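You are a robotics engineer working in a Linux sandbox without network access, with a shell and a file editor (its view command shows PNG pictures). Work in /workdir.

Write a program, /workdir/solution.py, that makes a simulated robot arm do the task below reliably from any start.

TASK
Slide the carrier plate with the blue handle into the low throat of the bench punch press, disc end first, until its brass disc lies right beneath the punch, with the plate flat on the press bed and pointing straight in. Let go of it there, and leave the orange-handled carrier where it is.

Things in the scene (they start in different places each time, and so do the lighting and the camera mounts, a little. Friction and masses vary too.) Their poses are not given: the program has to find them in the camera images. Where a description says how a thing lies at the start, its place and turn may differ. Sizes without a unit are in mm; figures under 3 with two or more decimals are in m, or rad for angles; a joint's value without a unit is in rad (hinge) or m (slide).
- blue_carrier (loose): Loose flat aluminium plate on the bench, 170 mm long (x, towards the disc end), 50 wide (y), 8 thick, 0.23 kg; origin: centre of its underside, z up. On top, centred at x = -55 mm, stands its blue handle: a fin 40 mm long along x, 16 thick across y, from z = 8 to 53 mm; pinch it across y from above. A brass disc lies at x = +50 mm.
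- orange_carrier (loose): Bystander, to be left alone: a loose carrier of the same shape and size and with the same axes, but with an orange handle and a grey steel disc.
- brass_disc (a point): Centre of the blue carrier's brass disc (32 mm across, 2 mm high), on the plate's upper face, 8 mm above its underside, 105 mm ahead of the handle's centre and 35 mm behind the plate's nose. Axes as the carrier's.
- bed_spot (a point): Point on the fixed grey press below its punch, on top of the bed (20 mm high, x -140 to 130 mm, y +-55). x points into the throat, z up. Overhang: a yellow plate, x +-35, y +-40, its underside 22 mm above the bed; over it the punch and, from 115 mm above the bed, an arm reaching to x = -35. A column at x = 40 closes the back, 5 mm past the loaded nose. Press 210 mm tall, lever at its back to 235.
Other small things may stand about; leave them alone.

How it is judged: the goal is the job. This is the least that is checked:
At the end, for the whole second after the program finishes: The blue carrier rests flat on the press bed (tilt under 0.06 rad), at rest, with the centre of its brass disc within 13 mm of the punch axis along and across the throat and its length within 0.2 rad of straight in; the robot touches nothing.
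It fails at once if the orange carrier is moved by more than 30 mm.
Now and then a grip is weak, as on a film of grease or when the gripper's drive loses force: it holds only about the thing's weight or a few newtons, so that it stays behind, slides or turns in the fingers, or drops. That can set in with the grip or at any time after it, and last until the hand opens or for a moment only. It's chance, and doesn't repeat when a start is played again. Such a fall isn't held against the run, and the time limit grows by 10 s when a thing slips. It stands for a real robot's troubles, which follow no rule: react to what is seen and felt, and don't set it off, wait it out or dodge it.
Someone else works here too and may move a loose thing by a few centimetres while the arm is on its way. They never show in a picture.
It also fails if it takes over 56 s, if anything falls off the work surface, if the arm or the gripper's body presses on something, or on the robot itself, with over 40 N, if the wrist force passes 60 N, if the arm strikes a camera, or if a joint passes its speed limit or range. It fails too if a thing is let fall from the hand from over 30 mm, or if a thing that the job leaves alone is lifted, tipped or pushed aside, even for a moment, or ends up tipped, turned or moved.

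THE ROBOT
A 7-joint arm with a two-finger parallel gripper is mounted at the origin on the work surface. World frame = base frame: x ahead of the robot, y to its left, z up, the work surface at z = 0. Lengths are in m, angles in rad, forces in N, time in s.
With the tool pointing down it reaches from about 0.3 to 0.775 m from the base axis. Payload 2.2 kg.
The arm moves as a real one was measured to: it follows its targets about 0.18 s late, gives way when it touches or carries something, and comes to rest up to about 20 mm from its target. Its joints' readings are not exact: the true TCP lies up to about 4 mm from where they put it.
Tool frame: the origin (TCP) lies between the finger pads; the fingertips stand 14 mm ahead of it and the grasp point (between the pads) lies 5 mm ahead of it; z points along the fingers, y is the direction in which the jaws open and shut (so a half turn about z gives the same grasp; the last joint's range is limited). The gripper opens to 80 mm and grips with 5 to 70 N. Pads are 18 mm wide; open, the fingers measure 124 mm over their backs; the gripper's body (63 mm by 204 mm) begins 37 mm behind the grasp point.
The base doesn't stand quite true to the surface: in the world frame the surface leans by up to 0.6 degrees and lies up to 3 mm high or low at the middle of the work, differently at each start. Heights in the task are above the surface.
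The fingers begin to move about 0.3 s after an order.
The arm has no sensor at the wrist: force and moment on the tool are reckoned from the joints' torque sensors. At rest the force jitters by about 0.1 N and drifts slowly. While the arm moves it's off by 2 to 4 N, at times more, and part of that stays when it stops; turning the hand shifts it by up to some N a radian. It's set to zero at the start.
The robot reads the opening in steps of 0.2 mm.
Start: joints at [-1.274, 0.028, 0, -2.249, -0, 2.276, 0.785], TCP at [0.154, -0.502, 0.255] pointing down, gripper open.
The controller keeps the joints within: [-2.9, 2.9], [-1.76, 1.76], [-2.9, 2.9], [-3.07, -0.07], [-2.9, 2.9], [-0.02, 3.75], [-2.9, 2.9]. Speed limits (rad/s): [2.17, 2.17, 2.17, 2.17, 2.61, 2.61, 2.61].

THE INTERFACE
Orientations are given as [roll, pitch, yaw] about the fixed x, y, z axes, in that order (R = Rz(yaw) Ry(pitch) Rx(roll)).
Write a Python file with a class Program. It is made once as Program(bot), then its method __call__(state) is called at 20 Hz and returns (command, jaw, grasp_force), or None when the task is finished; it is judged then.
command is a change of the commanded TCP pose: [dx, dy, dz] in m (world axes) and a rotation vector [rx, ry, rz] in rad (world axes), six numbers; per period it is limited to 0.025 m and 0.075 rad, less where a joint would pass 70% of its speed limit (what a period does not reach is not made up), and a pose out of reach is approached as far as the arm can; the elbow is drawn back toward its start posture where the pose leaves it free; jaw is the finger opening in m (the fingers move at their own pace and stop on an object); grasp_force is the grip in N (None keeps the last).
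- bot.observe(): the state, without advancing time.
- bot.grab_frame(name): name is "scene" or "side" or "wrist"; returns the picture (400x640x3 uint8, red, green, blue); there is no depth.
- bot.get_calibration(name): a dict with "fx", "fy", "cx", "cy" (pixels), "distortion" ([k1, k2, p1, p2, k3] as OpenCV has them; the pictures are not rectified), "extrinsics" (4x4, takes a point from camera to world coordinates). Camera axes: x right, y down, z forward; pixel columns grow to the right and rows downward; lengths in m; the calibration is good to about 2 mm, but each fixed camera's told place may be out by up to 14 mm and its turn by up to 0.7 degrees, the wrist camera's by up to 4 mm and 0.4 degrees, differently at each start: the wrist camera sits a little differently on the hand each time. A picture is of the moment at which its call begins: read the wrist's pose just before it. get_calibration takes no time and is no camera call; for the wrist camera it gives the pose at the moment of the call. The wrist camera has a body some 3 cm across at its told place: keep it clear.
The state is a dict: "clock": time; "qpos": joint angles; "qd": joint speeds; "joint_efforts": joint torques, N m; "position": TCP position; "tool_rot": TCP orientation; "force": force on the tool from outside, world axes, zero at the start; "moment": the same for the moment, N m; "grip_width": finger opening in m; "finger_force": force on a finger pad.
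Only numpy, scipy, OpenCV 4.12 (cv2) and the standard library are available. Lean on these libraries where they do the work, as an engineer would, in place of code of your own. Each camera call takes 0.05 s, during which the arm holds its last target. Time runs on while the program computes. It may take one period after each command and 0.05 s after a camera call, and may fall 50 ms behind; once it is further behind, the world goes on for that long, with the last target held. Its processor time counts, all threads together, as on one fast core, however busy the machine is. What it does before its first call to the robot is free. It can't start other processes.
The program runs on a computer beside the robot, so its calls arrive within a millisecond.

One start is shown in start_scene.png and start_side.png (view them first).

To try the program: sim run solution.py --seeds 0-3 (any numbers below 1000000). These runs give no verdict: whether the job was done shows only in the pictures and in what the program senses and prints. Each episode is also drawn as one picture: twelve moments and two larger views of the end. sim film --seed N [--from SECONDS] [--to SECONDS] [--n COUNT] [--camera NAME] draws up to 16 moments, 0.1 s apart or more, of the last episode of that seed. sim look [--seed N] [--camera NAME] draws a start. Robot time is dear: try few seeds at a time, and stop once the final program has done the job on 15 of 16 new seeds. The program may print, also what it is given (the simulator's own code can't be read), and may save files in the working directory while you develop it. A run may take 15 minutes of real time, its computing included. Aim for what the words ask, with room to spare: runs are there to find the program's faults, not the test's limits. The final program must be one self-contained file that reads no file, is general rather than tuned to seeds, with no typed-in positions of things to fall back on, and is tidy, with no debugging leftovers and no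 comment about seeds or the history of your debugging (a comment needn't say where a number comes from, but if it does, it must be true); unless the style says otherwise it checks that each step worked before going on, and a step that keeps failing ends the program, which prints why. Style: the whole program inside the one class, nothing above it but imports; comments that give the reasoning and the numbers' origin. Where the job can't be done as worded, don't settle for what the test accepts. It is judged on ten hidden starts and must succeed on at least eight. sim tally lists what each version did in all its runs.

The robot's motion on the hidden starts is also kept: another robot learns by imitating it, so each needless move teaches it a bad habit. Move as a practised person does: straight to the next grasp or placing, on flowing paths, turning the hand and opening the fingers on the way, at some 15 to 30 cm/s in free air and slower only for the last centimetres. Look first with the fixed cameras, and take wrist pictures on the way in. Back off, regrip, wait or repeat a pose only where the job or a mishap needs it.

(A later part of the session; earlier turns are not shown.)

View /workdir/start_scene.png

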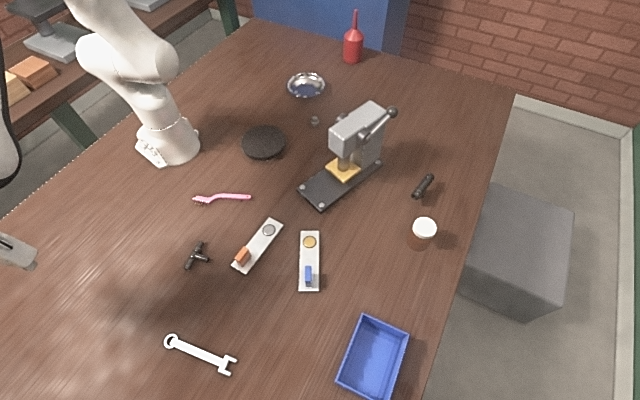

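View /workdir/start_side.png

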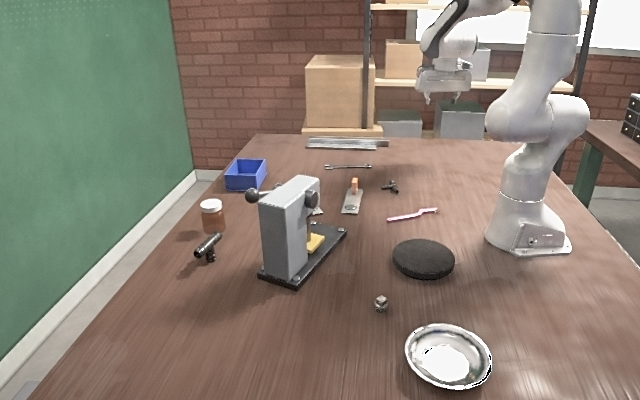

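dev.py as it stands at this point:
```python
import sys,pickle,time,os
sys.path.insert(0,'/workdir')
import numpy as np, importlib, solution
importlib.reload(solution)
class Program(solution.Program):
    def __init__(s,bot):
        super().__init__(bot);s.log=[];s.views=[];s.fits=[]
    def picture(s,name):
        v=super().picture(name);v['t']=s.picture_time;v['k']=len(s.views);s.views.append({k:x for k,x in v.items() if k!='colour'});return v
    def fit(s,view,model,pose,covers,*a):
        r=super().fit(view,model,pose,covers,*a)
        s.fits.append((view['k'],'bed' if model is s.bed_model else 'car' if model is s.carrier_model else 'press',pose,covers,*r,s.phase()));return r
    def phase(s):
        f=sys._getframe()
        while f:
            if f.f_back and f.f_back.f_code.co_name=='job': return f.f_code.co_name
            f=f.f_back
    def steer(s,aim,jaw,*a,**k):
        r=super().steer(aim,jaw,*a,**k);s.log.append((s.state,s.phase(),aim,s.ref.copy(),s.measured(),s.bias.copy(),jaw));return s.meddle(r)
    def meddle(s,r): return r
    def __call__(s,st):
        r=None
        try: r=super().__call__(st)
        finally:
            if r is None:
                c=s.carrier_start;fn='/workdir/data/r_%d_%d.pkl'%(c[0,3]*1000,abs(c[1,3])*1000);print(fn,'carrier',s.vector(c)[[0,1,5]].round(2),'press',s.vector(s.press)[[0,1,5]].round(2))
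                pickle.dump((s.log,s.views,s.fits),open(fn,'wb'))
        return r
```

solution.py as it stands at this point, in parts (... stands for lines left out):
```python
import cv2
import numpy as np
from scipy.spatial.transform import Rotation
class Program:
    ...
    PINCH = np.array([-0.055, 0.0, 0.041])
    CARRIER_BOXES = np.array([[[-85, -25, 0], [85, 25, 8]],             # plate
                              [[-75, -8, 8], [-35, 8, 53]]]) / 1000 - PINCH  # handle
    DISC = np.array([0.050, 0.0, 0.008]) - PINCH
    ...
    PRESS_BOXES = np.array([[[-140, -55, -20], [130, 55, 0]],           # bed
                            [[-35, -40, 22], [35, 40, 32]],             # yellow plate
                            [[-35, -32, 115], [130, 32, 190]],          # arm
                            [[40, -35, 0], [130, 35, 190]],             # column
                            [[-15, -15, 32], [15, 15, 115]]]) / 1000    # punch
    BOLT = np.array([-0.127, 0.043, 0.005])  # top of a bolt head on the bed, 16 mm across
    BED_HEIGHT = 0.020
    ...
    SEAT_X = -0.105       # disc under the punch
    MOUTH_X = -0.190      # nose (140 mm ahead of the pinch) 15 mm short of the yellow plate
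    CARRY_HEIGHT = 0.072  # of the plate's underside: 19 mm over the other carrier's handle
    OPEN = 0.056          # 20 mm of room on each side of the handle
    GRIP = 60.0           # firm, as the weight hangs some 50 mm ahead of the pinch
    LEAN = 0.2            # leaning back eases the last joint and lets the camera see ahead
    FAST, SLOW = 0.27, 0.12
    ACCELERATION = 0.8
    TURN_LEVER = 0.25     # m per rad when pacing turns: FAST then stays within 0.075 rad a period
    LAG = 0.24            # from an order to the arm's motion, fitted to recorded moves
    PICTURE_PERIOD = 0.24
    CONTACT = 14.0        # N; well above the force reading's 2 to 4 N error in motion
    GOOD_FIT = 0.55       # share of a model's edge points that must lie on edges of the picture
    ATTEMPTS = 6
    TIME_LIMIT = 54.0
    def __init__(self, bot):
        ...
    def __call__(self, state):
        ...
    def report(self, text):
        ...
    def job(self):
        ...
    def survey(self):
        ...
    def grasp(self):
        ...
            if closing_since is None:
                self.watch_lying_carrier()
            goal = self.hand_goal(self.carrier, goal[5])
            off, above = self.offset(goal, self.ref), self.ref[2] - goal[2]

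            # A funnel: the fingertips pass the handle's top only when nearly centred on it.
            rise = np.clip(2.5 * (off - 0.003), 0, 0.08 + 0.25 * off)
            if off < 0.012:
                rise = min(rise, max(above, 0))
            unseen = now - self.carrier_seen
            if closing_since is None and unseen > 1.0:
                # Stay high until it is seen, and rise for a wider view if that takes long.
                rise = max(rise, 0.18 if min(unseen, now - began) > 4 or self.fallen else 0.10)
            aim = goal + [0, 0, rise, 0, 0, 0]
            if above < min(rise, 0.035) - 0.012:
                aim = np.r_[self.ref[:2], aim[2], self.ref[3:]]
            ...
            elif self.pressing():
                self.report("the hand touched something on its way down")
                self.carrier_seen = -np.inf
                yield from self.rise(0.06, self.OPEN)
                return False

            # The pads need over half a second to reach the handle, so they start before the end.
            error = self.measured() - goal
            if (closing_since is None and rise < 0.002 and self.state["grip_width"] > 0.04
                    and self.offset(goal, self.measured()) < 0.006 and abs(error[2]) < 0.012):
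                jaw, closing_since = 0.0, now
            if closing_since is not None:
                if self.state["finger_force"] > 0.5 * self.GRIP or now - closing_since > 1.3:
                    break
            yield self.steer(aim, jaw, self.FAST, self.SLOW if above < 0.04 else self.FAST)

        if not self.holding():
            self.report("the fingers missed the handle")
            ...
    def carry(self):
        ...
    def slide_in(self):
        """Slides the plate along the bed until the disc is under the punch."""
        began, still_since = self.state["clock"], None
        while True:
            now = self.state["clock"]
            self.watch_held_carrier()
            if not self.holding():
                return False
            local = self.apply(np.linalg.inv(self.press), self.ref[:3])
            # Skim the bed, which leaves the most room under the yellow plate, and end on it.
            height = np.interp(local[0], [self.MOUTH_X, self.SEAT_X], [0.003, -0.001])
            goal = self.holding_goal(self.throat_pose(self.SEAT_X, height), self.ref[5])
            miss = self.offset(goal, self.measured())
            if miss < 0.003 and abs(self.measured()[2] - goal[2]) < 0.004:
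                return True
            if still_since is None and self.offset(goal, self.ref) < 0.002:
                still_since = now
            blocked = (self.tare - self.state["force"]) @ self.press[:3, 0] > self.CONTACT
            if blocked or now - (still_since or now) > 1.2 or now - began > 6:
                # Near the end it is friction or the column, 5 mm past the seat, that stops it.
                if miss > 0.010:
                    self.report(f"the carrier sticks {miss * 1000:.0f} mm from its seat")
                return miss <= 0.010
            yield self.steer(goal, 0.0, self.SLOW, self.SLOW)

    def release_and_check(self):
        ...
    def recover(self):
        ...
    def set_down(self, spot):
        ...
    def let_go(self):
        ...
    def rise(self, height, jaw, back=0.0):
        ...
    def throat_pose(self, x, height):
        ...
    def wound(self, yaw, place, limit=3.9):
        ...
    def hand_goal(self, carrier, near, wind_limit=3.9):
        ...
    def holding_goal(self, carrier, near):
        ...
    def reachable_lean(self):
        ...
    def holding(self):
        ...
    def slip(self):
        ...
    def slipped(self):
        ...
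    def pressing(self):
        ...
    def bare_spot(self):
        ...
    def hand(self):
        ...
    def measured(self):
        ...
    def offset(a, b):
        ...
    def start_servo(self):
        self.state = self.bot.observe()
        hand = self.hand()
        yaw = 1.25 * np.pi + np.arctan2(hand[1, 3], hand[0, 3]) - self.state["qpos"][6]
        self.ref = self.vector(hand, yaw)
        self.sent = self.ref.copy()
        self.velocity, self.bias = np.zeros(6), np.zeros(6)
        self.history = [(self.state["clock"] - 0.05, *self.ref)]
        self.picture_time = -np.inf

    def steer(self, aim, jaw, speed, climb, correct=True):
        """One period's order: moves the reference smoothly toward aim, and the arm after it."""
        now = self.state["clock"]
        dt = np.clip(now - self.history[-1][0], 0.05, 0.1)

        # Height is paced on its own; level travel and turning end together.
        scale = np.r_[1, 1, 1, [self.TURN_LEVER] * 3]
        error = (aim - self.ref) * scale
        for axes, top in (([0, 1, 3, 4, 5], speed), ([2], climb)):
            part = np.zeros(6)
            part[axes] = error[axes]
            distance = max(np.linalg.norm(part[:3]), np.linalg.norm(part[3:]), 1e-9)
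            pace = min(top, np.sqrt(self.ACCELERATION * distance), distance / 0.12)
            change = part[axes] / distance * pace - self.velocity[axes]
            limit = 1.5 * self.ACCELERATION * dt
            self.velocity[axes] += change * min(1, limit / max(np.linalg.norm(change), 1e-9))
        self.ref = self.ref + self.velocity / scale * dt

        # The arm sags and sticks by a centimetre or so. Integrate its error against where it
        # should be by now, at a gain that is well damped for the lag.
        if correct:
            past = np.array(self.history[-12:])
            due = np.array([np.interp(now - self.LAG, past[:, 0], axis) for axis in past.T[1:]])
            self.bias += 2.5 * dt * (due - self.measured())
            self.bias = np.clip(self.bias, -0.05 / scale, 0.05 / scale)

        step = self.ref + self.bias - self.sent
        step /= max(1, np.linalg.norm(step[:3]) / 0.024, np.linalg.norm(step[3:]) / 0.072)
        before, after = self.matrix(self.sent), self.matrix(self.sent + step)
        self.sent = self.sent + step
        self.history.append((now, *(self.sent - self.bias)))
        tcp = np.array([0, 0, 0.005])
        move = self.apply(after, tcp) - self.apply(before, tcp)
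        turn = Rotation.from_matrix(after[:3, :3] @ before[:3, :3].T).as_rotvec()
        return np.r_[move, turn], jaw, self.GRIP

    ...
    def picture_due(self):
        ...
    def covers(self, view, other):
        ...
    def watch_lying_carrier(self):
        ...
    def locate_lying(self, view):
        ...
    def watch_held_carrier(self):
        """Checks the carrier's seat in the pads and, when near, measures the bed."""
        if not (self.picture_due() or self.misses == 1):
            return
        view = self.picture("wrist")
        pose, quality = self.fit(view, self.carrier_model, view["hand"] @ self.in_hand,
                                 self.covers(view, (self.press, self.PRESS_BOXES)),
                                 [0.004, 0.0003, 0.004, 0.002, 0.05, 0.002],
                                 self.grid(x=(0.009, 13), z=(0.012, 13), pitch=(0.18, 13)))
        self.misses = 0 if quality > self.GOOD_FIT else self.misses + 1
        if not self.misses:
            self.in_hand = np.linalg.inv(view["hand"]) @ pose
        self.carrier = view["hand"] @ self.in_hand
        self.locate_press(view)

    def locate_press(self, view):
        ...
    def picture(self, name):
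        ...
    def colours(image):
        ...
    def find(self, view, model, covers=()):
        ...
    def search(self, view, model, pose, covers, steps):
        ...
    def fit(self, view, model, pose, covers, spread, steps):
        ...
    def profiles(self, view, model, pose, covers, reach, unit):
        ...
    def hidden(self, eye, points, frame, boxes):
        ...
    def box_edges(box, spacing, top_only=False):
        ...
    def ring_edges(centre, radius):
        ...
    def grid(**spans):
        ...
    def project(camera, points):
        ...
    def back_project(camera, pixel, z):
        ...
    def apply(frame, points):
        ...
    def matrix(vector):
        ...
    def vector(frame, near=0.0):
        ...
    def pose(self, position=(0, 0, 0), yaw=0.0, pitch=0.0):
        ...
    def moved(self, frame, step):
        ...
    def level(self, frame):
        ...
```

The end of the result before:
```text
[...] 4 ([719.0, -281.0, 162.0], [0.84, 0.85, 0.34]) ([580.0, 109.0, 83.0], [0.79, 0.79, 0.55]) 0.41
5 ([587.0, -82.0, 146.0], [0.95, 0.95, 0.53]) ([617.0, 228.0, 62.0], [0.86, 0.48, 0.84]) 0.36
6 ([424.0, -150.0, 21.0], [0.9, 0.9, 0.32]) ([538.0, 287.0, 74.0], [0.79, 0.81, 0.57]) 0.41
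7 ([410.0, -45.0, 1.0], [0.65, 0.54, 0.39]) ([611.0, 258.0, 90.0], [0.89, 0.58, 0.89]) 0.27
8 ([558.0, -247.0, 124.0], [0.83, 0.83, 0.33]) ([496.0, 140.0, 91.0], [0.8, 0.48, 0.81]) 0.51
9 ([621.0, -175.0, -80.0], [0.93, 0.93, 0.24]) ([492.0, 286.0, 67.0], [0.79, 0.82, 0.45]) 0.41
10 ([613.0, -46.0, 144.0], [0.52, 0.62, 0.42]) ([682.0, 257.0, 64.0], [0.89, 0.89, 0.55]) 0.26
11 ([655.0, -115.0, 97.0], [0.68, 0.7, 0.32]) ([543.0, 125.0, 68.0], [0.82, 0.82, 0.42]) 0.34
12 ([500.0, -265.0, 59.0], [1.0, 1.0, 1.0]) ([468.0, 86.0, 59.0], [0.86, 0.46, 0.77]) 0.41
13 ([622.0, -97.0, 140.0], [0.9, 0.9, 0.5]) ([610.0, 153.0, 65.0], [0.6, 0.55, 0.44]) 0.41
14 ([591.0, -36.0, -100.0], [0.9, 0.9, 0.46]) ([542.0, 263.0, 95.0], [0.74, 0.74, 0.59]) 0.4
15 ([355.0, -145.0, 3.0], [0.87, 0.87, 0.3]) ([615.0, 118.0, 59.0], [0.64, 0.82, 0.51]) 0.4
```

```bash
cd /workdir; cat > show.py <<'E'
import sys,pickle,numpy as np,cv2,solution
np.set_printoptions(precision=2,suppress=True,linewidth=220)
s=solution.Program(None);log,views,fits=pickle.load(open(f'data/r_{sys.argv[1]}.pkl','rb'))
mode=sys.argv[2];t0,t1=(float(sys.argv[3]),float(sys.argv[4])) if len(sys.argv)>4 else (0,99)
K=np.array([1000]*3+[100]*3);I=lambda a:np.rint(a).astype(int)
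if 'l' in mode:
  for st,ph,aim,ref,m,b,jaw in log[::3]:
    if t0<=st['clock']<=t1: print('%.2f'%st['clock'],ph[:5],I(ref*K),'aim',I((aim-ref)*K),'err',I((m-ref)*K),'bias',I(b*K),'F',I(st['force']),'%.0f %.0f'%(st['grip_width']*1000,st['finger_force']),st['qpos'][[2,4,5,6]])
if 'f' in mode:
  for k,n,p0,cov,p,q,ph in fits:
    v=views[k]
    if k and t0<=v['t']<=t1 and (q>0 or n=='car'): print(k,'%.2f'%v['t'],ph[:5],n,(s.vector(p)*K).round(1),'q%.2f'%q,(s.vector(np.linalg.inv(v['hand'])@p)*K).round(1) if n=='car' else '')
if 'p' in mode:
  V=[v for v in views[1:] if t0<=v['t']<=t1];V=[V[i] for i in np.unique(np.linspace(0,len(V)-1,12).round().astype(int))];O=[]
  for v in V:
    o=v['image'][...,::-1].copy();cv2.putText(o,'%.2f'%v['t'],(5,25),0,.8,(0,255,0),2)
    for k,n,p0,cov,p,q,ph in fits:
      if k!=v['k']: continue
      m=s.carrier_model if n=='car' else s.bed_model;P=s.apply(p,m['edges'][:,:3]);ok=np.ones(len(P),bool)
      for f,b in [(p,m['boxes']),*cov]: ok&=~s.hidden(v['extrinsics'][:3,3],P,f,b)
      for u in s.project(v,P[ok]):
        if abs(u).max()<2000: cv2.circle(o,tuple(I(u).tolist()),1,(0,255,0) if n=='car' else (0,0,255),-1)
      cv2.putText(o,'%.2f'%q,(5,55 if n=='car' else 85),0,.7,(0,255,0) if n=='car' else (0,0,255),2)
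    O.append(o)
  O+=[O[0]*0]*(-len(O)%3)
  cv2.imwrite('m.png',np.vstack([np.hstack(O[i:i+3]) for i in range(0,len(O),3)]))
E
sim run dev.py --seeds 0; python3 show.py 652_215 lfp
```

```text
seed 0: ran (10.59 s, 0.14 s of it while the program computed)
  peaks (forces smoothed over 0.04 s; joint_speed as a share of its limit): {'wrist_N': 7.23, 'joint_speed': 0.48}
  printed:
      9.3 s  disc +2.3 mm along and -3.9 mm across from the punch, turned -0.006 rad
    /workdir/data/r_652_215.pkl carrier [ 0.65 -0.22  2.95] press [0.58 0.14 0.99]
seed 0 drawn, picture: /workdir/pics/film_19_0.png
1 run
0.19 grasp [ 155 -499  251    0    0  187] aim [497 283  19   0 -20 108] err [-2 -1 -3  0  0 -1] bias [0 0 0 0 0 0] F [0 0 0] 81 0 [ 0.   -0.    2.28  0.79]
0.34 grasp [ 177 -487  264    0   -1  192] aim [476 271   3   0 -19 103] err [-23 -13 -15   0   1  -5] bias [0 0 0 0 0 0] F [-1  0  0] 81 0 [0.   0.   2.28 0.79]
0.49 grasp [ 212 -467  260    0   -3  199] aim [441 251  -3   0 -17  96] err [-50 -30 -10   0   2 -11] bias [0 0 2 0 0 0] F [-3 -1 -2] 81 0 [0.01 0.   2.27 0.79]
0.64 grasp [ 247 -447  250    0   -4  207] aim [405 231  -5   0 -16  88] err [-56 -37   3   0   3 -12] bias [0 2 5 0 0 0] F [-2 -1  0] 70 0 [0.04 0.   2.26 0.79]
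0.79 grasp [ 282 -427  240    0   -5  215] aim [370 211  -5   0 -15  80] err [-51 -36  13   0   3 -11] bias [-2  3  7  0 -1  0] F [-3  1  0] 57 0 [ 0.07 -0.    2.24  0.79]
0.94 grasp [ 317 -407  230    0   -7  222] aim [335 191  -5   0 -13  73] err [-50 -32  21   0   3 -11] bias [-4  4  7  0 -1 -1] F [-3 -1  0] 56 0 [ 0.11 -0.    2.23  0.79]
1.09 grasp [ 353 -387  219    0   -8  230] aim [300 171  -5   0 -12  65] err [-54 -28  24   0   3 -11] bias [-5  2  4  0 -1 -1] F [-4 -1  0] 56 0 [ 0.14 -0.    2.23  0.79]
1.24 grasp [ 388 -367  209    0  -10  238] aim [265 151  -5   0 -10  57] err [-60 -23  22  -1   2 -11] bias [-5  0  2  0 -1 -2] F [-4 -1  0] 56 0 [ 0.17 -0.    2.23  0.79]
1.39 grasp [ 423 -347  198    0  -11  245] aim [230 131  -5   0  -9  50] err [-65 -21  20  -1   1 -12] bias [-2 -4  0  1 -1 -2] F [-6  1 -1] 56 0 [ 0.19 -0.01  2.23  0.8 ]
1.54 grasp [ 458 -327  188    0  -12  253] aim [194 111  -5   0  -8  42] err [-65 -25  18   0   2 -12] bias [ 1 -8  0  1 -1 -2] F [-7 -1  1] 56 0 [ 0.21 -0.04  2.23  0.82]
1.69 grasp [ 493 -307  178    0  -14  261] aim [159  91  -5   0  -6  35] err [-62 -29  17   0   3 -12] bias [ 4 -9 -1  1 -1 -2] F [-7  0  0] 56 0 [ 0.23 -0.06  2.23  0.83]
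1.89 grasp [ 541 -282  161    0  -16  270] aim [113  54  -2   0  -4  22] err [-59 -31  18   0   3 -12] bias [  5 -10   0   1  -2  -2] F [-6  0 -1] 56 0 [ 0.24 -0.1   2.21  0.83]
2.04 grasp [ 578 -264  151    0  -17  278] aim [76 37 -5  0 -3 15] err [-63 -31  18   0   3 -12] bias [ 6 -9  0  1 -2 -1] F [-8  0 -1] 56 0 [ 0.24 -0.12  2.18  0.84]
2.24 grasp [ 620 -243  138    0  -19  286] aim [35 17 -4  0 -1  7] err [-56 -27  17   0   2 -11] bias [ 8 -8 -1  1 -2 -1] F [-9 -1  0] 56 0 [ 0.25 -0.15  2.11  0.84]
2.44 grasp [ 646 -230  112    0  -20  291] aim [  8   4 -40   0   0   2] err [-38 -18  31   1   1  -9] bias [10 -8 -1  1 -2  0] F [-8 -2  0] 56 0 [ 0.25 -0.18  2.04  0.84]
2.64 grasp [ 653 -225   72    0  -20  292] aim [  0   0 -28   0   0   0] err [-12  -6  49   0   0  -5] bias [11 -8 -1  0 -2  1] F [-6 -2  3] 56 0 [ 0.24 -0.2   2.    0.82]
2.79 grasp [ 653 -225   53    0  -20  292] aim [  0   0 -10   0   0   0] err [-2 -2 37  0 -1 -2] bias [11 -8 -2  0 -2  2] F [-8 -2  2] 56 0 [ 0.22 -0.2   2.    0.8 ]
2.99 grasp [ 654 -223   44    0  -20  292] aim [0 0 0 0 0 0] err [-1 -5  8  0 -2 -1] bias [11 -7 -1  1 -1  3] F [-8 -1  1] 56 0 [ 0.2  -0.2   2.02  0.78]
3.14 grasp [ 654 -223   43    0  -20  292] aim [0 0 0 0 0 0] err [ 1 -6 -5  0 -2  0] bias [11 -5  2  1  0  3] F [-7 -3  0] 56 0 [ 0.19 -0.2   2.04  0.77]
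3.29 grasp [ 654 -223   43    0  -20  292] aim [0 0 0 0 0 0] err [ 3 -6 -6  1 -1  0] bias [10 -3  4  0  1  3] F [-8 -3  1] 56 0 [ 0.18 -0.2   2.06  0.77]
3.44 grasp [ 654 -223   43    0  -20  292] aim [0 0 0 0 0 0] err [ 6 -5 -4  1  0  1] bias [ 8 -1  6  0  1  2] F [-9 -3  0] 45 0 [ 0.17 -0.2   2.06  0.77]
3.59 grasp [ 654 -223   43    0  -20  292] aim [0 0 0 0 0 0] err [ 7 -3 -1  1  0  1] bias [ 6  0  7 -1  1  2] F [-9 -2 -1] 30 0 [ 0.16 -0.19  2.06  0.77]
3.79 carry [ 654 -223   55    0  -20  292] aim [ 0  0 63  0  0  0] err [  8  -2 -12   1   1   0] bias [ 2  2  7 -1  0  2] F [-9 -3 -2] 16 59 [ 0.14 -0.17  2.07  0.76]
3.94 carry [ 654 -223   84    0  -20  292] aim [ 0  0 34  0  0  0] err [  6  -2 -39   0   0   0] bias [-1  2  7 -1  0  2] F [-9 -2 -4] 16 59 [ 0.14 -0.16  2.07  0.76]
4.14 carry [ 636 -217  112    0  -20  282] aim [-295  105    7    0    0 -178] err [ 24  -9 -46   0   2  11] bias [-3  4 11 -1  0  2] F [-8 -2 -4] 16 59 [ 0.13 -0.14  2.06  0.75]
4.34 carry [ 602 -203  118    0  -20  261] aim [-240  115    0    0    0 -157] err [ 47 -19 -16  -1   2  26] bias [-7  5 15 -1 -1  2] F [-8 -2 -5] 16 59 [ 0.12 -0.09  2.05  0.78]
4.54 carry [ 571 -185  119    0  -20  239] aim [-192  114    0    0    0 -135] err [ 49 -25   4  -1  -1  31] bias [-11   6  14   0  -2   0] F [-5 -2  0] 16 59 [ 0.1  -0.03  2.06  0.91]
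4.69 carry [ 549 -170  119    0  -20  223] aim [-150  115    0    0    0 -119] err [ 42 -26   6  -1  -2  31] bias [-13   7  11   0  -1  -1] F [-5 -1 -1] 16 59 [0.08 0.02 2.11 1.04]
4.89 carry [ 524 -148  119    0  -20  201] aim [-106  104    0    0    0  -97] err [ 32 -27  -1   0  -2  30] bias [-13   7  10   0   0  -2] F [-4  0 -3] 16 59 [0.06 0.09 2.22 1.23]
5.09 carry [ 503 -124  121    0  -20  180] aim [-68  87   0   0   0 -76] err [ 24 -28  -5   1  -1  28] bias [-11   6  12   0   0  -2] F [-2  0 -2] 16 59 [0.05 0.15 2.33 1.43]
5.29 carry [486 -98 120   0 -20 158] aim [-41  64   0   0   0 -54] err [ 18 -30  -1   1   0  27] bias [-9  4 13 -1  1 -2] F [ 0 -1 -2] 16 59 [0.05 0.22 2.41 1.62]
5.44 carry [476 -79 120   0 -20 142] aim [-22  46   0   0   0 -38] err [ 14 -31   2   1   1  28] bias [-8  4 13 -1  0 -2] F [ 1 -3 -2] 16 59 [0.05 0.26 2.47 1.76]
5.64 carry [467 -55 120   0 -20 122] aim [ -7  22   0   0   0 -18] err [  8 -30   2   1   1  25] bias [-6  3 12 -2  0 -2] F [ 2 -1 -3] 16 59 [0.05 0.32 2.57 1.97]
5.84 carry [471 -42 116   0 -19 109] aim [  3   6 -30   0   0  -6] err [ -6 -19   5   0   1  18] bias [-4  3 12 -2 -1 -2] F [ 4 -1 -3] 16 59 [0.07 0.37 2.65 2.18]
6.04 carry [474 -34  92   0 -19 103] aim [  0   1 -24   0   0   0] err [-11  -9  28   0   1   9] bias [-1  3 11 -2 -1 -3] F [ 4 -3 -2] 16 59 [0.08 0.4  2.71 2.34]
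6.19 slide [476 -31  75   0 -19 102] aim [44 69 -7  0  0  0] err [-12  -5  39  -1   0   3] bias [ 2  3  8 -2 -2 -3] F [ 5 -3 -1] 16 59 [0.09 0.44 2.76 2.39]
6.39 slide [489 -11  68   0 -19 102] aim [32 50 -1  0  0  0] err [-26 -22  22  -1   0  -1] bias [ 7  3  2 -1 -2 -3] F [ 5 -4 -1] 16 59 [0.11 0.48 2.83 2.39]
6.64 slide [505  14  67   0 -19 103] aim [16 26  0  0  0  0] err [-26 -28   1   0   0  -2] bias [14  5  0 -1 -2 -2] F [ 3 -4 -2] 16 59 [0.13 0.48 2.86 2.43]
6.79 slide [514  30  66   0 -19 103] aim [ 7 11  0  0  0  0] err [-19 -26  -1   0   0  -2] bias [17  6  1 -1 -2 -1] F [ 2 -4 -2] 16 59 [0.13 0.48 2.86 2.47]
6.99 slide [521  42  64   0 -19 102] aim [0 1 0 0 0 0] err [ -6 -14   1  -1  -1   0] bias [16  5  1 -1 -1 -1] F [ 3 -3 -2] 16 59 [0.13 0.45 2.86 2.53]
7.19 slide [521  43  64   0 -19 102] aim [0 0 0 0 0 0] err [ 4  1  1 -1 -1  1] bias [14  4  1  0 -1 -1] F [-1 -7  6] 16 59 [0.13 0.42 2.86 2.58]
7.39 slide [520  42  64   0 -19 102] aim [0 0 0 0 0 0] err [ 5  2  1 -1 -1  0] bias [12  3  1  0  0 -1] F [ 4 -3  0] 16 59 [0.12 0.41 2.86 2.59]
7.54 slide [520  42  64   0 -19 102] aim [0 0 0 0 0 0] err [ 5  2  1 -1 -1  0] bias [10  3  1  1  0 -1] F [ 4 -3  2] 16 59 [0.12 0.41 2.86 2.6 ]
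7.74 slide [520  43  64   0 -19 102] aim [0 0 0 0 0 0] err [ 5  1  1 -1 -1  0] bias [ 8  2  0  1  0 -1] F [ 5 -3  3] 16 59 [0.12 0.4  2.86 2.6 ]
7.94 slide [520  42  64   0 -19 102] aim [0 0 0 0 0 0] err [ 5  1  1 -1  0  0] bias [ 5  1  0  2  0 -1] F [ 5 -3  4] 16 59 [0.12 0.4  2.86 2.61]
8.14 slide [520  42  64   0 -19 102] aim [0 0 0 0 0 0] err [ 5  1  1 -1  0  0] bias [ 3  1 -1  2  0 -1] F [ 5 -2  5] 16 59 [0.12 0.4  2.86 2.61]
8.29 relea [520  42  64   0 -19 102] aim [0 0 0 0 0 0] err [ 5  1  1 -1  0  0] bias [ 3  1 -1  2  0 -1] F [ 5 -2  6] 16 59 [0.12 0.4  2.85 2.61]
8.44 relea [520  42  64   0 -19 102] aim [0 0 0 0 0 0] err [ 5  1  1 -1  0  0] bias [ 3  1 -1  2  0 -1] F [ 5 -2  6] 16 59 [0.12 0.39 2.85 2.61]
8.59 relea [520  42  64   0 -19 102] aim [0 0 0 0 0 0] err [3 1 0 0 0 0] bias [ 3  1 -1  2  0 -1] F [ 5 -2  1] 22 0 [0.12 0.39 2.84 2.61]
8.74 relea [513  31  82   0 -19 102] aim [-3 -6 42  0  0  0] err [  9  11 -19   1   0   0] bias [ 2  1  0  2  0 -1] F [ 5 -2  1] 36 0 [0.12 0.39 2.84 2.61]
8.89 relea [510  26 106   0 -19 102] aim [-1 -1 18  0  0  0] err [ 11  11 -42   1   1  -1] bias [ 1  2  1  1  0 -1] F [ 5 -1 -1] 51 0 [0.12 0.39 2.83 2.61]
9.04 relea [509  25 120   0 -19 102] aim [0 0 4 0 0 0] err [ 10   4 -41   1   0  -1] bias [-1  1  5  1  0  0] F [ 3 -4 -2] 56 0 [0.12 0.38 2.8  2.61]
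9.19 relea [509  25 123   0 -19 102] aim [0 0 1 0 0 0] err [  9   1 -19   1   0   0] bias [-4  1  9  0  0  0] F [ 5 -5  1] 56 0 [0.12 0.37 2.75 2.61]
1 1.84 grasp car [ 653.9 -227.3   40.5    0.1    0.   292.4] q0.87 [-120.  -177.5 -129.2    4.4   11.    36.6]
2 2.09 grasp car [ 654.4 -226.5   41.7    0.1   -0.   292.6] q0.90 [-103.3 -113.9 -110.     3.6   14.1   25.2]
3 2.34 grasp car [ 653.9 -225.5   42.1    0.1   -0.1  292.4] q0.65 [-69.6 -55.7 -95.9   2.1  17.3  14.3]
4 2.59 grasp car [ 653.4 -224.6   43.    -0.     0.   292.2] q0.67 [-32.2 -15.  -80.5   0.8  19.4   6.3]
5 2.84 grasp car [ 653.8 -223.    43.4    0.1    0.   292.4] q0.69 [ -8.6  -3.3 -35.2   0.7  21.7   2. ]
6 3.74 grasp car [ 653.  -225.2   43.5    0.2   -0.   290.2] q0.64 [ 8.3  1.8 -1.8 -1.  19.5 -2.6]
7 3.99 carry car [ 650.6 -224.8   46.9   -0.3   -0.6  290. ] q0.64 [ 8.1  1.8 -1.8 -1.  18.9 -2.6]
8 4.24 carry car [ 648.5 -224.1   83.1   -1.2    1.2  288.2] q0.64 [ 8.2  1.8 -1.9 -0.9 19.2 -2.6]
9 4.49 carry car [ 619.9 -212.7  119.9   -1.8    1.   272.4] q0.64 [ 8.5  1.8 -2.2 -0.9 20.6 -2.6]
10 4.74 carry car [ 574.3 -187.5  123.    -0.5   -0.2  245.8] q0.71 [ 8.9  1.9 -2.7 -0.9 21.5 -2.6]
11 4.99 carry car [ 533.3 -156.8  114.1    0.8    0.7  217.4] q0.65 [ 9.8  2.1 -4.8 -0.8 22.  -2.7]
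12 5.24 carry car [ 503.7 -125.1  115.8    1.3    3.9  189.2] q0.70 [10.2  2.1 -3.8 -0.8 23.9 -2.7]
13 5.49 carry car [483.1 -92.9 119.7   1.    4.7 161.6] q0.83 [10.6  2.1 -4.2 -0.8 23.5 -2.6]
13 5.49 carry bed [578.1 131.4  23.1  -0.    0.  100.4] q0.62 
14 5.74 carry car [469.2 -62.  119.6   0.6   4.2 134.5] q0.81 [10.2  2.  -3.6 -0.8 22.5 -2.6]
14 5.74 carry bed [579.5 135.4  22.5  -0.    0.  100.5] q0.76 
15 5.99 carry car [464.4 -36.9 118.7   0.1   5.4 112.7] q0.71 [ 9.6  1.9 -3.4 -0.8 23.6 -2.6]
15 5.99 carry bed [581.  135.6  23.2   0.    0.   99.8] q0.80 
16 6.24 slide car [468.4 -25.7 108.2  -0.9   5.  101.4] q0.71 [ 9.6  1.8 -3.4 -0.8 24.5 -2.6]
16 6.24 slide bed [581.1 136.7  23.3   0.    0.  100. ] q0.81 
17 6.49 slide car [469.3 -19.4  77.8  -0.1   1.1  98.7] q0.48 [ 8.7  1.8 -2.4 -0.8 19.7 -2.5]
17 6.49 slide bed [580.9 138.4  23.1   0.    0.  100.7] q0.96 
18 6.59 slide car [477.6 -10.   69.8   0.4   0.   98.5] q0.54 [ 8.6  1.8 -2.2 -0.8 18.8 -2.5]
18 6.59 slide bed [580.8 138.9  23.    0.   -0.  100.7] q0.96 
19 6.84 slide car [503.8  17.5  65.1   0.1  -0.3  98.7] q0.70 [ 8.2  1.8 -2.  -0.8 19.8 -2.6]
19 6.84 slide bed [581.  139.1  23.1  -0.   -0.   99.9] q0.91 
20 7.09 slide car [524.1  46.2  64.3  -0.7  -2.4  99.5] q0.73 [ 8.1  1.8 -2.3 -0.8 18.2 -2.6]
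20 7.09 slide bed [580.8 138.8  23.   -0.    0.   99.1] q0.76 
21 7.34 slide car [528.7  52.8  63.9  -0.9   5.6  99.1] q0.70 [ 9.2  1.7 -2.9 -0.8 26.  -2.6]
21 7.34 slide bed [580.7 138.8  22.9  -0.    0.1  99.1] q0.78 
22 7.59 slide car [528.   52.   64.2  -0.8   0.9  99.1] q0.67 [ 8.4  1.8 -2.3 -0.7 21.1 -2.6]
22 7.59 slide bed [580.6 138.9  22.9  -0.    0.1  99.1] q0.79 
23 7.84 slide car [528.1  52.3  64.   -0.7   2.3  99. ] q0.71 [ 8.7  1.7 -2.6 -0.7 22.3 -2.6]
23 7.84 slide bed [580.5 138.9  22.8  -0.    0.1  99.1] q0.77 
24 8.09 slide car [528.1  52.4  63.7  -0.6   2.9  99. ] q0.71 [ 8.9  1.7 -2.7 -0.7 22.7 -2.6]
24 8.09 slide bed [580.5 138.9  22.8  -0.    0.1  99.1] q0.76 
25 9.24 relea car [527.6  49.9  64.5  -0.1  -0.   98.7] q0.65 [ 15.9   2.6 -51.6  -2.   20.   -3.2]
25 9.24 relea bed [581.  137.7  22.   -0.    0.   99.3] q0.77
```

View /workdir/m.png

View /workdir/pics/film_19_0.png

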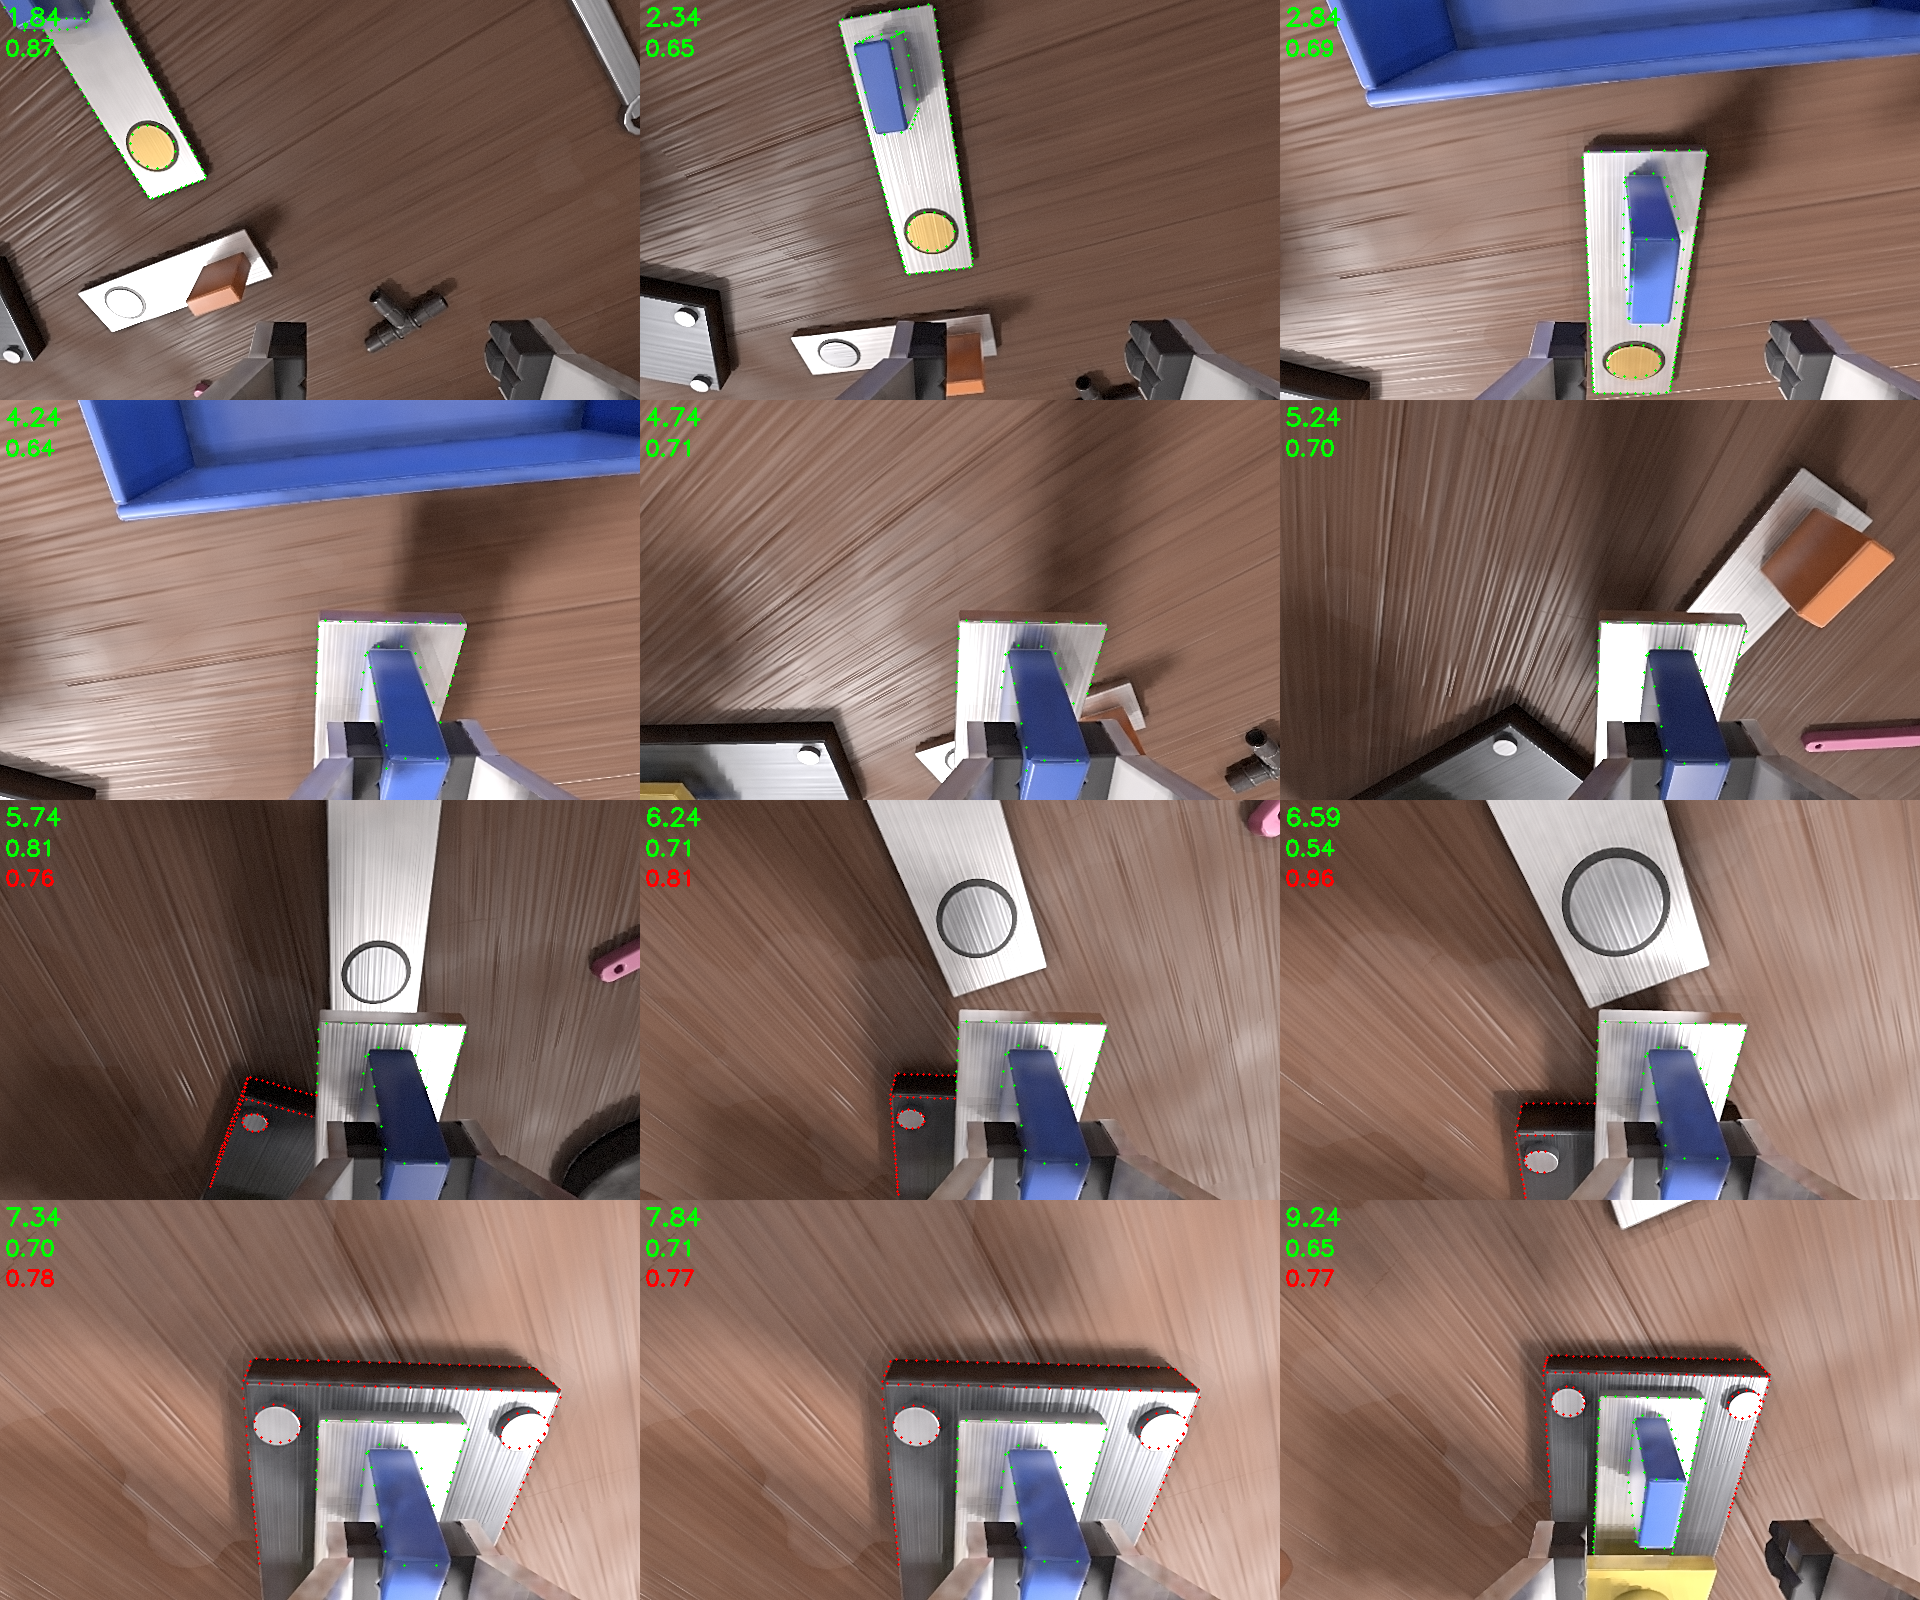

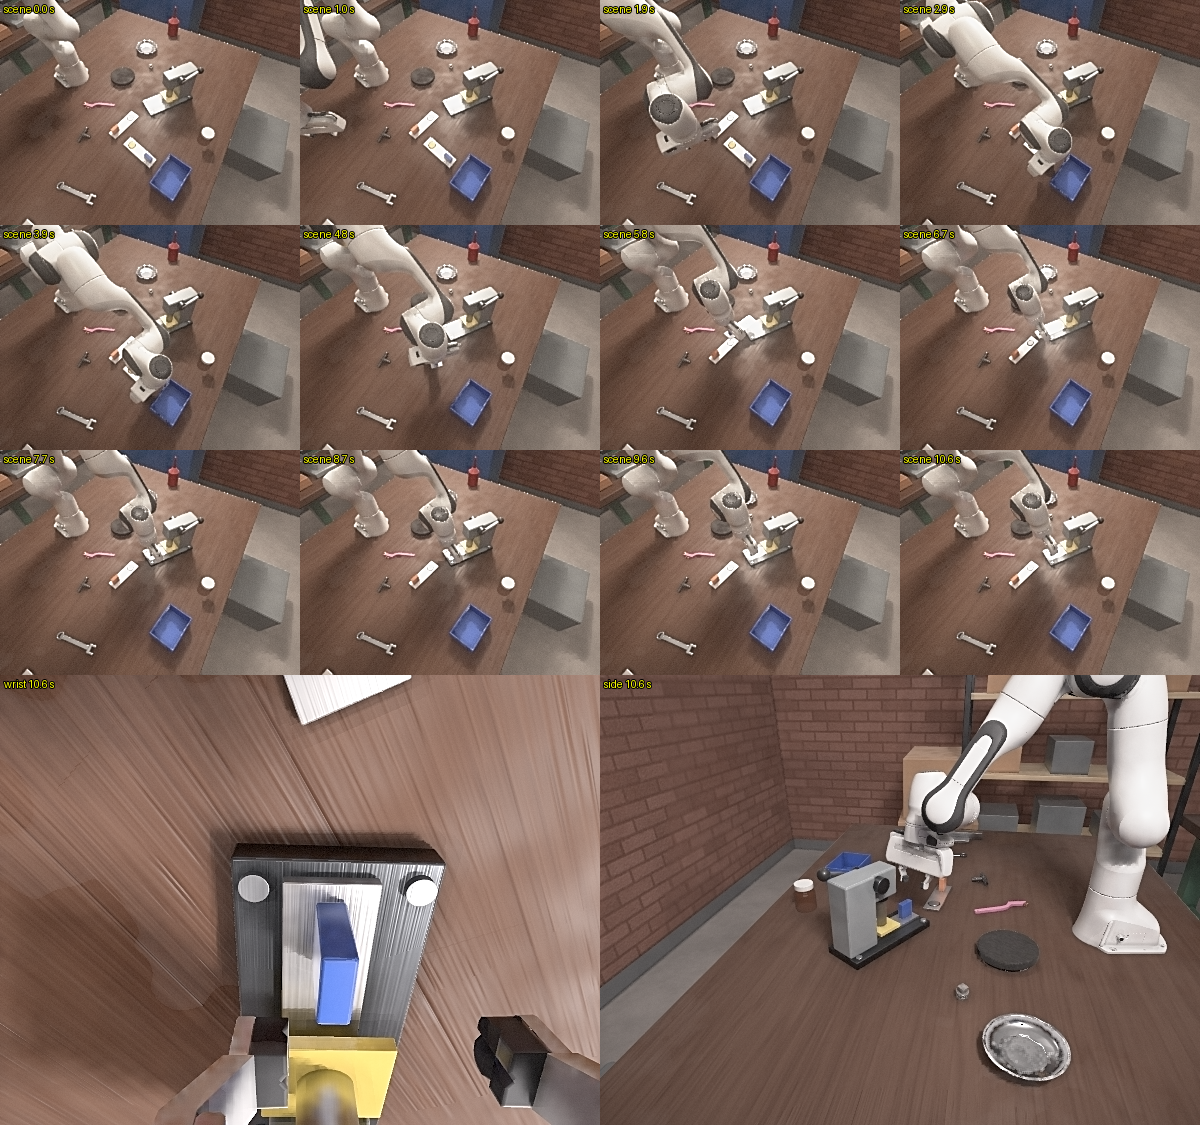

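```bash
cd /workdir; python3 - <<'E'
p='/workdir/solution.py';s=open(p).read()
def R(a,b):
    global s
    assert s.count(a)==1,a
    s=s.replace(a,b)
R('''        # The arm sags and sticks by a centimetre or so. Integrate its error against where it
        # should be by now, at a gain that is well damped for the lag.
''','''        # The arm sags and sticks by a centimetre or so. A PI term on its error against where it
        # should be by now takes that out; the gains are low enough to be stable with the lag.
''')
R('''            self.bias += 2.5 * dt * (due - self.measured())
            self.bias = np.clip(self.bias, -0.05 / scale, 0.05 / scale)
''','''            late = due - self.measured()
            self.sag = np.clip(self.sag + 2.0 * dt * late, -0.05 / scale, 0.05 / scale)
            self.bias += 0.6 * (self.sag + 0.6 * late - self.bias)
''')
R("self.velocity, self.bias = np.zeros(6), np.zeros(6)","self.velocity, self.sag, self.bias = np.zeros((3, 6))")
R("distance / 0.12)","distance / 0.15)")
R('''            if off < 0.012:
                rise = min(rise, max(above, 0))
''','''            rise = min(rise, max(above, 0.0 if off < 0.012 else 0.10))   # no needless climbing
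''')
R('''            error = self.measured() - goal
            if (closing_since is None and rise < 0.002 and self.state["grip_width"] > 0.04
                    and self.offset(goal, self.measured()) < 0.006 and abs(error[2]) < 0.012):
''','''            if (closing_since is None and rise < 0.002 and self.state["grip_width"] > 0.04
                    and self.offset(goal, self.measured()) < 0.007
                    and self.measured()[2] - goal[2] < 0.025):
''')
R("if miss < 0.003 and abs(","if miss < 0.004 and abs(")
R("now - (still_since or now) > 1.2","now - (still_since or now) > 0.8")
R('''        pose, quality = self.fit(view, self.carrier_model, view["hand"] @ self.in_hand,
                                 self.covers(view, (self.press, self.PRESS_BOXES)),
                                 [0.004, 0.0003, 0.004, 0.002, 0.05, 0.002],
                                 self.grid(x=(0.009, 13), z=(0.012, 13), pitch=(0.18, 13)))
        self.misses = 0 if quality > self.GOOD_FIT else self.misses + 1
        if not self.misses:
            self.in_hand = np.linalg.inv(view["hand"]) @ pose
''','''        covers, before = self.covers(view, (self.press, self.PRESS_BOXES)), view["hand"] @ self.in_hand
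        _, unmoved = self.fit(view, self.carrier_model, before, covers,
                              [0.0002, 0.0002, 0.0002, 0.002, 0.002, 0.002], self.grid())
        pose, quality = self.fit(view, self.carrier_model, before, covers,
                                 [0.004, 0.0003, 0.004, 0.002, 0.05, 0.002],
                                 self.grid(x=(0.009, 13), z=(0.012, 13), pitch=(0.18, 13)))
        # Seen from above the tail, the fitted pitch wanders by some 0.04 rad, so a new seat is
        # believed only if it fits clearly better than the old one.
        if quality > max(unmoved + 0.15, 0.5):
            self.in_hand = np.linalg.inv(view["hand"]) @ pose
        self.misses = 0 if quality > 0.5 or unmoved > 0.4 else self.misses + 1
''')
open(p,'w').write(s)
E
sim run dev.py --seeds 1-7
```

```text
seed 1: ran (8.77 s, 0.17 s of it while the program computed)
  peaks (forces smoothed over 0.04 s; joint_speed as a share of its limit): {'wrist_N': 7.48, 'joint_speed': 0.3}
  printed:
      7.5 s  disc -2.8 mm along and +1.6 mm across from the punch, turned +0.001 rad
    /workdir/data/r_566_169.pkl carrier [ 0.57 -0.17  1.76] press [0.47 0.27 1.7 ]
seed 2: ran (11.5 s, 0.2 s of it while the program computed)
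  peaks (forces smoothed over 0.04 s; joint_speed as a share of its limit): {'wrist_N': 5.23, 'joint_speed': 0.52}; upsets: ['blue_carrier was moved 19 mm at 2.2 s']
  printed:
      3.9 s  the hand touched something on its way down
     10.2 s  disc -0.9 mm along and -4.6 mm across from the punch, turned -0.002 rad
    /workdir/data/r_587_81.pkl carrier [ 0.59 -0.08  2.56] press [0.63 0.22 1.06]
seed 3: ran (9.57 s, 0.17 s of it while the program computed)
  peaks (forces smoothed over 0.04 s; joint_speed as a share of its limit): {'wrist_N': 4.05, 'joint_speed': 0.56}; upsets: ['blue_carrier was moved 25 mm at 1.7 s']
  printed:
      8.3 s  disc +1.4 mm along and -1.9 mm across from the punch, turned -0.013 rad
    /workdir/data/r_719_280.pkl carrier [ 0.72 -0.28  2.84] press [0.58 0.11 1.43]
seed 4: ran (9.4 s, 0.25 s of it while the program computed)
  peaks (forces smoothed over 0.04 s; joint_speed as a share of its limit): {'wrist_N': 3.79, 'joint_speed': 0.53}
  printed:
      8.1 s  disc +1.7 mm along and -3.3 mm across from the punch, turned +0.002 rad
    /workdir/data/r_583_283.pkl carrier [ 0.58 -0.28  1.4 ] press [0.63 0.31 1.05]
seed 5: ran (8.34 s, 0.14 s of it while the program computed)
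  peaks (forces smoothed over 0.04 s; joint_speed as a share of its limit): {'wrist_N': 4.01, 'joint_speed': 0.41}
  printed:
      7.0 s  disc -1.5 mm along and -0.7 mm across from the punch, turned +0.011 rad
    /workdir/data/r_473_360.pkl carrier [ 0.47 -0.36  1.17] press [0.57 0.15 1.2 ]
seed 6: ran (8.97 s, 0.17 s of it while the program computed)
  peaks (forces smoothed over 0.04 s; joint_speed as a share of its limit): {'wrist_N': 5.4, 'joint_speed': 0.57}
  printed:
      7.7 s  disc +0.3 mm along and -2.8 mm across from the punch, turned +0.005 rad
    /workdir/data/r_423_149.pkl carrier [ 0.42 -0.15  0.37] press [0.55 0.28 1.26]
seed 7: ran (11.92 s, 0.23 s of it while the program computed)
  peaks (forces smoothed over 0.04 s; joint_speed as a share of its limit): {'wrist_N': 4.3, 'joint_speed': 0.49}
  printed:
     10.6 s  disc -0.2 mm along and -5.9 mm across from the punch, turned -0.023 rad
    /workdir/data/r_620_175.pkl carrier [ 0.62 -0.18 -1.39] press [0.5  0.28 1.16]
seed 1 drawn, picture: /workdir/pics/film_26_1.png
seed 2 drawn, picture: /workdir/pics/film_26_2.png
seed 3 drawn, picture: /workdir/pics/film_26_3.png
seed 4 drawn, picture: /workdir/pics/film_26_4.png
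seed 5 drawn, picture: /workdir/pics/film_26_5.png
seed 6 drawn, picture: /workdir/pics/film_26_6.png
seed 7 drawn, picture: /workdir/pics/film_26_7.png
7 run
```

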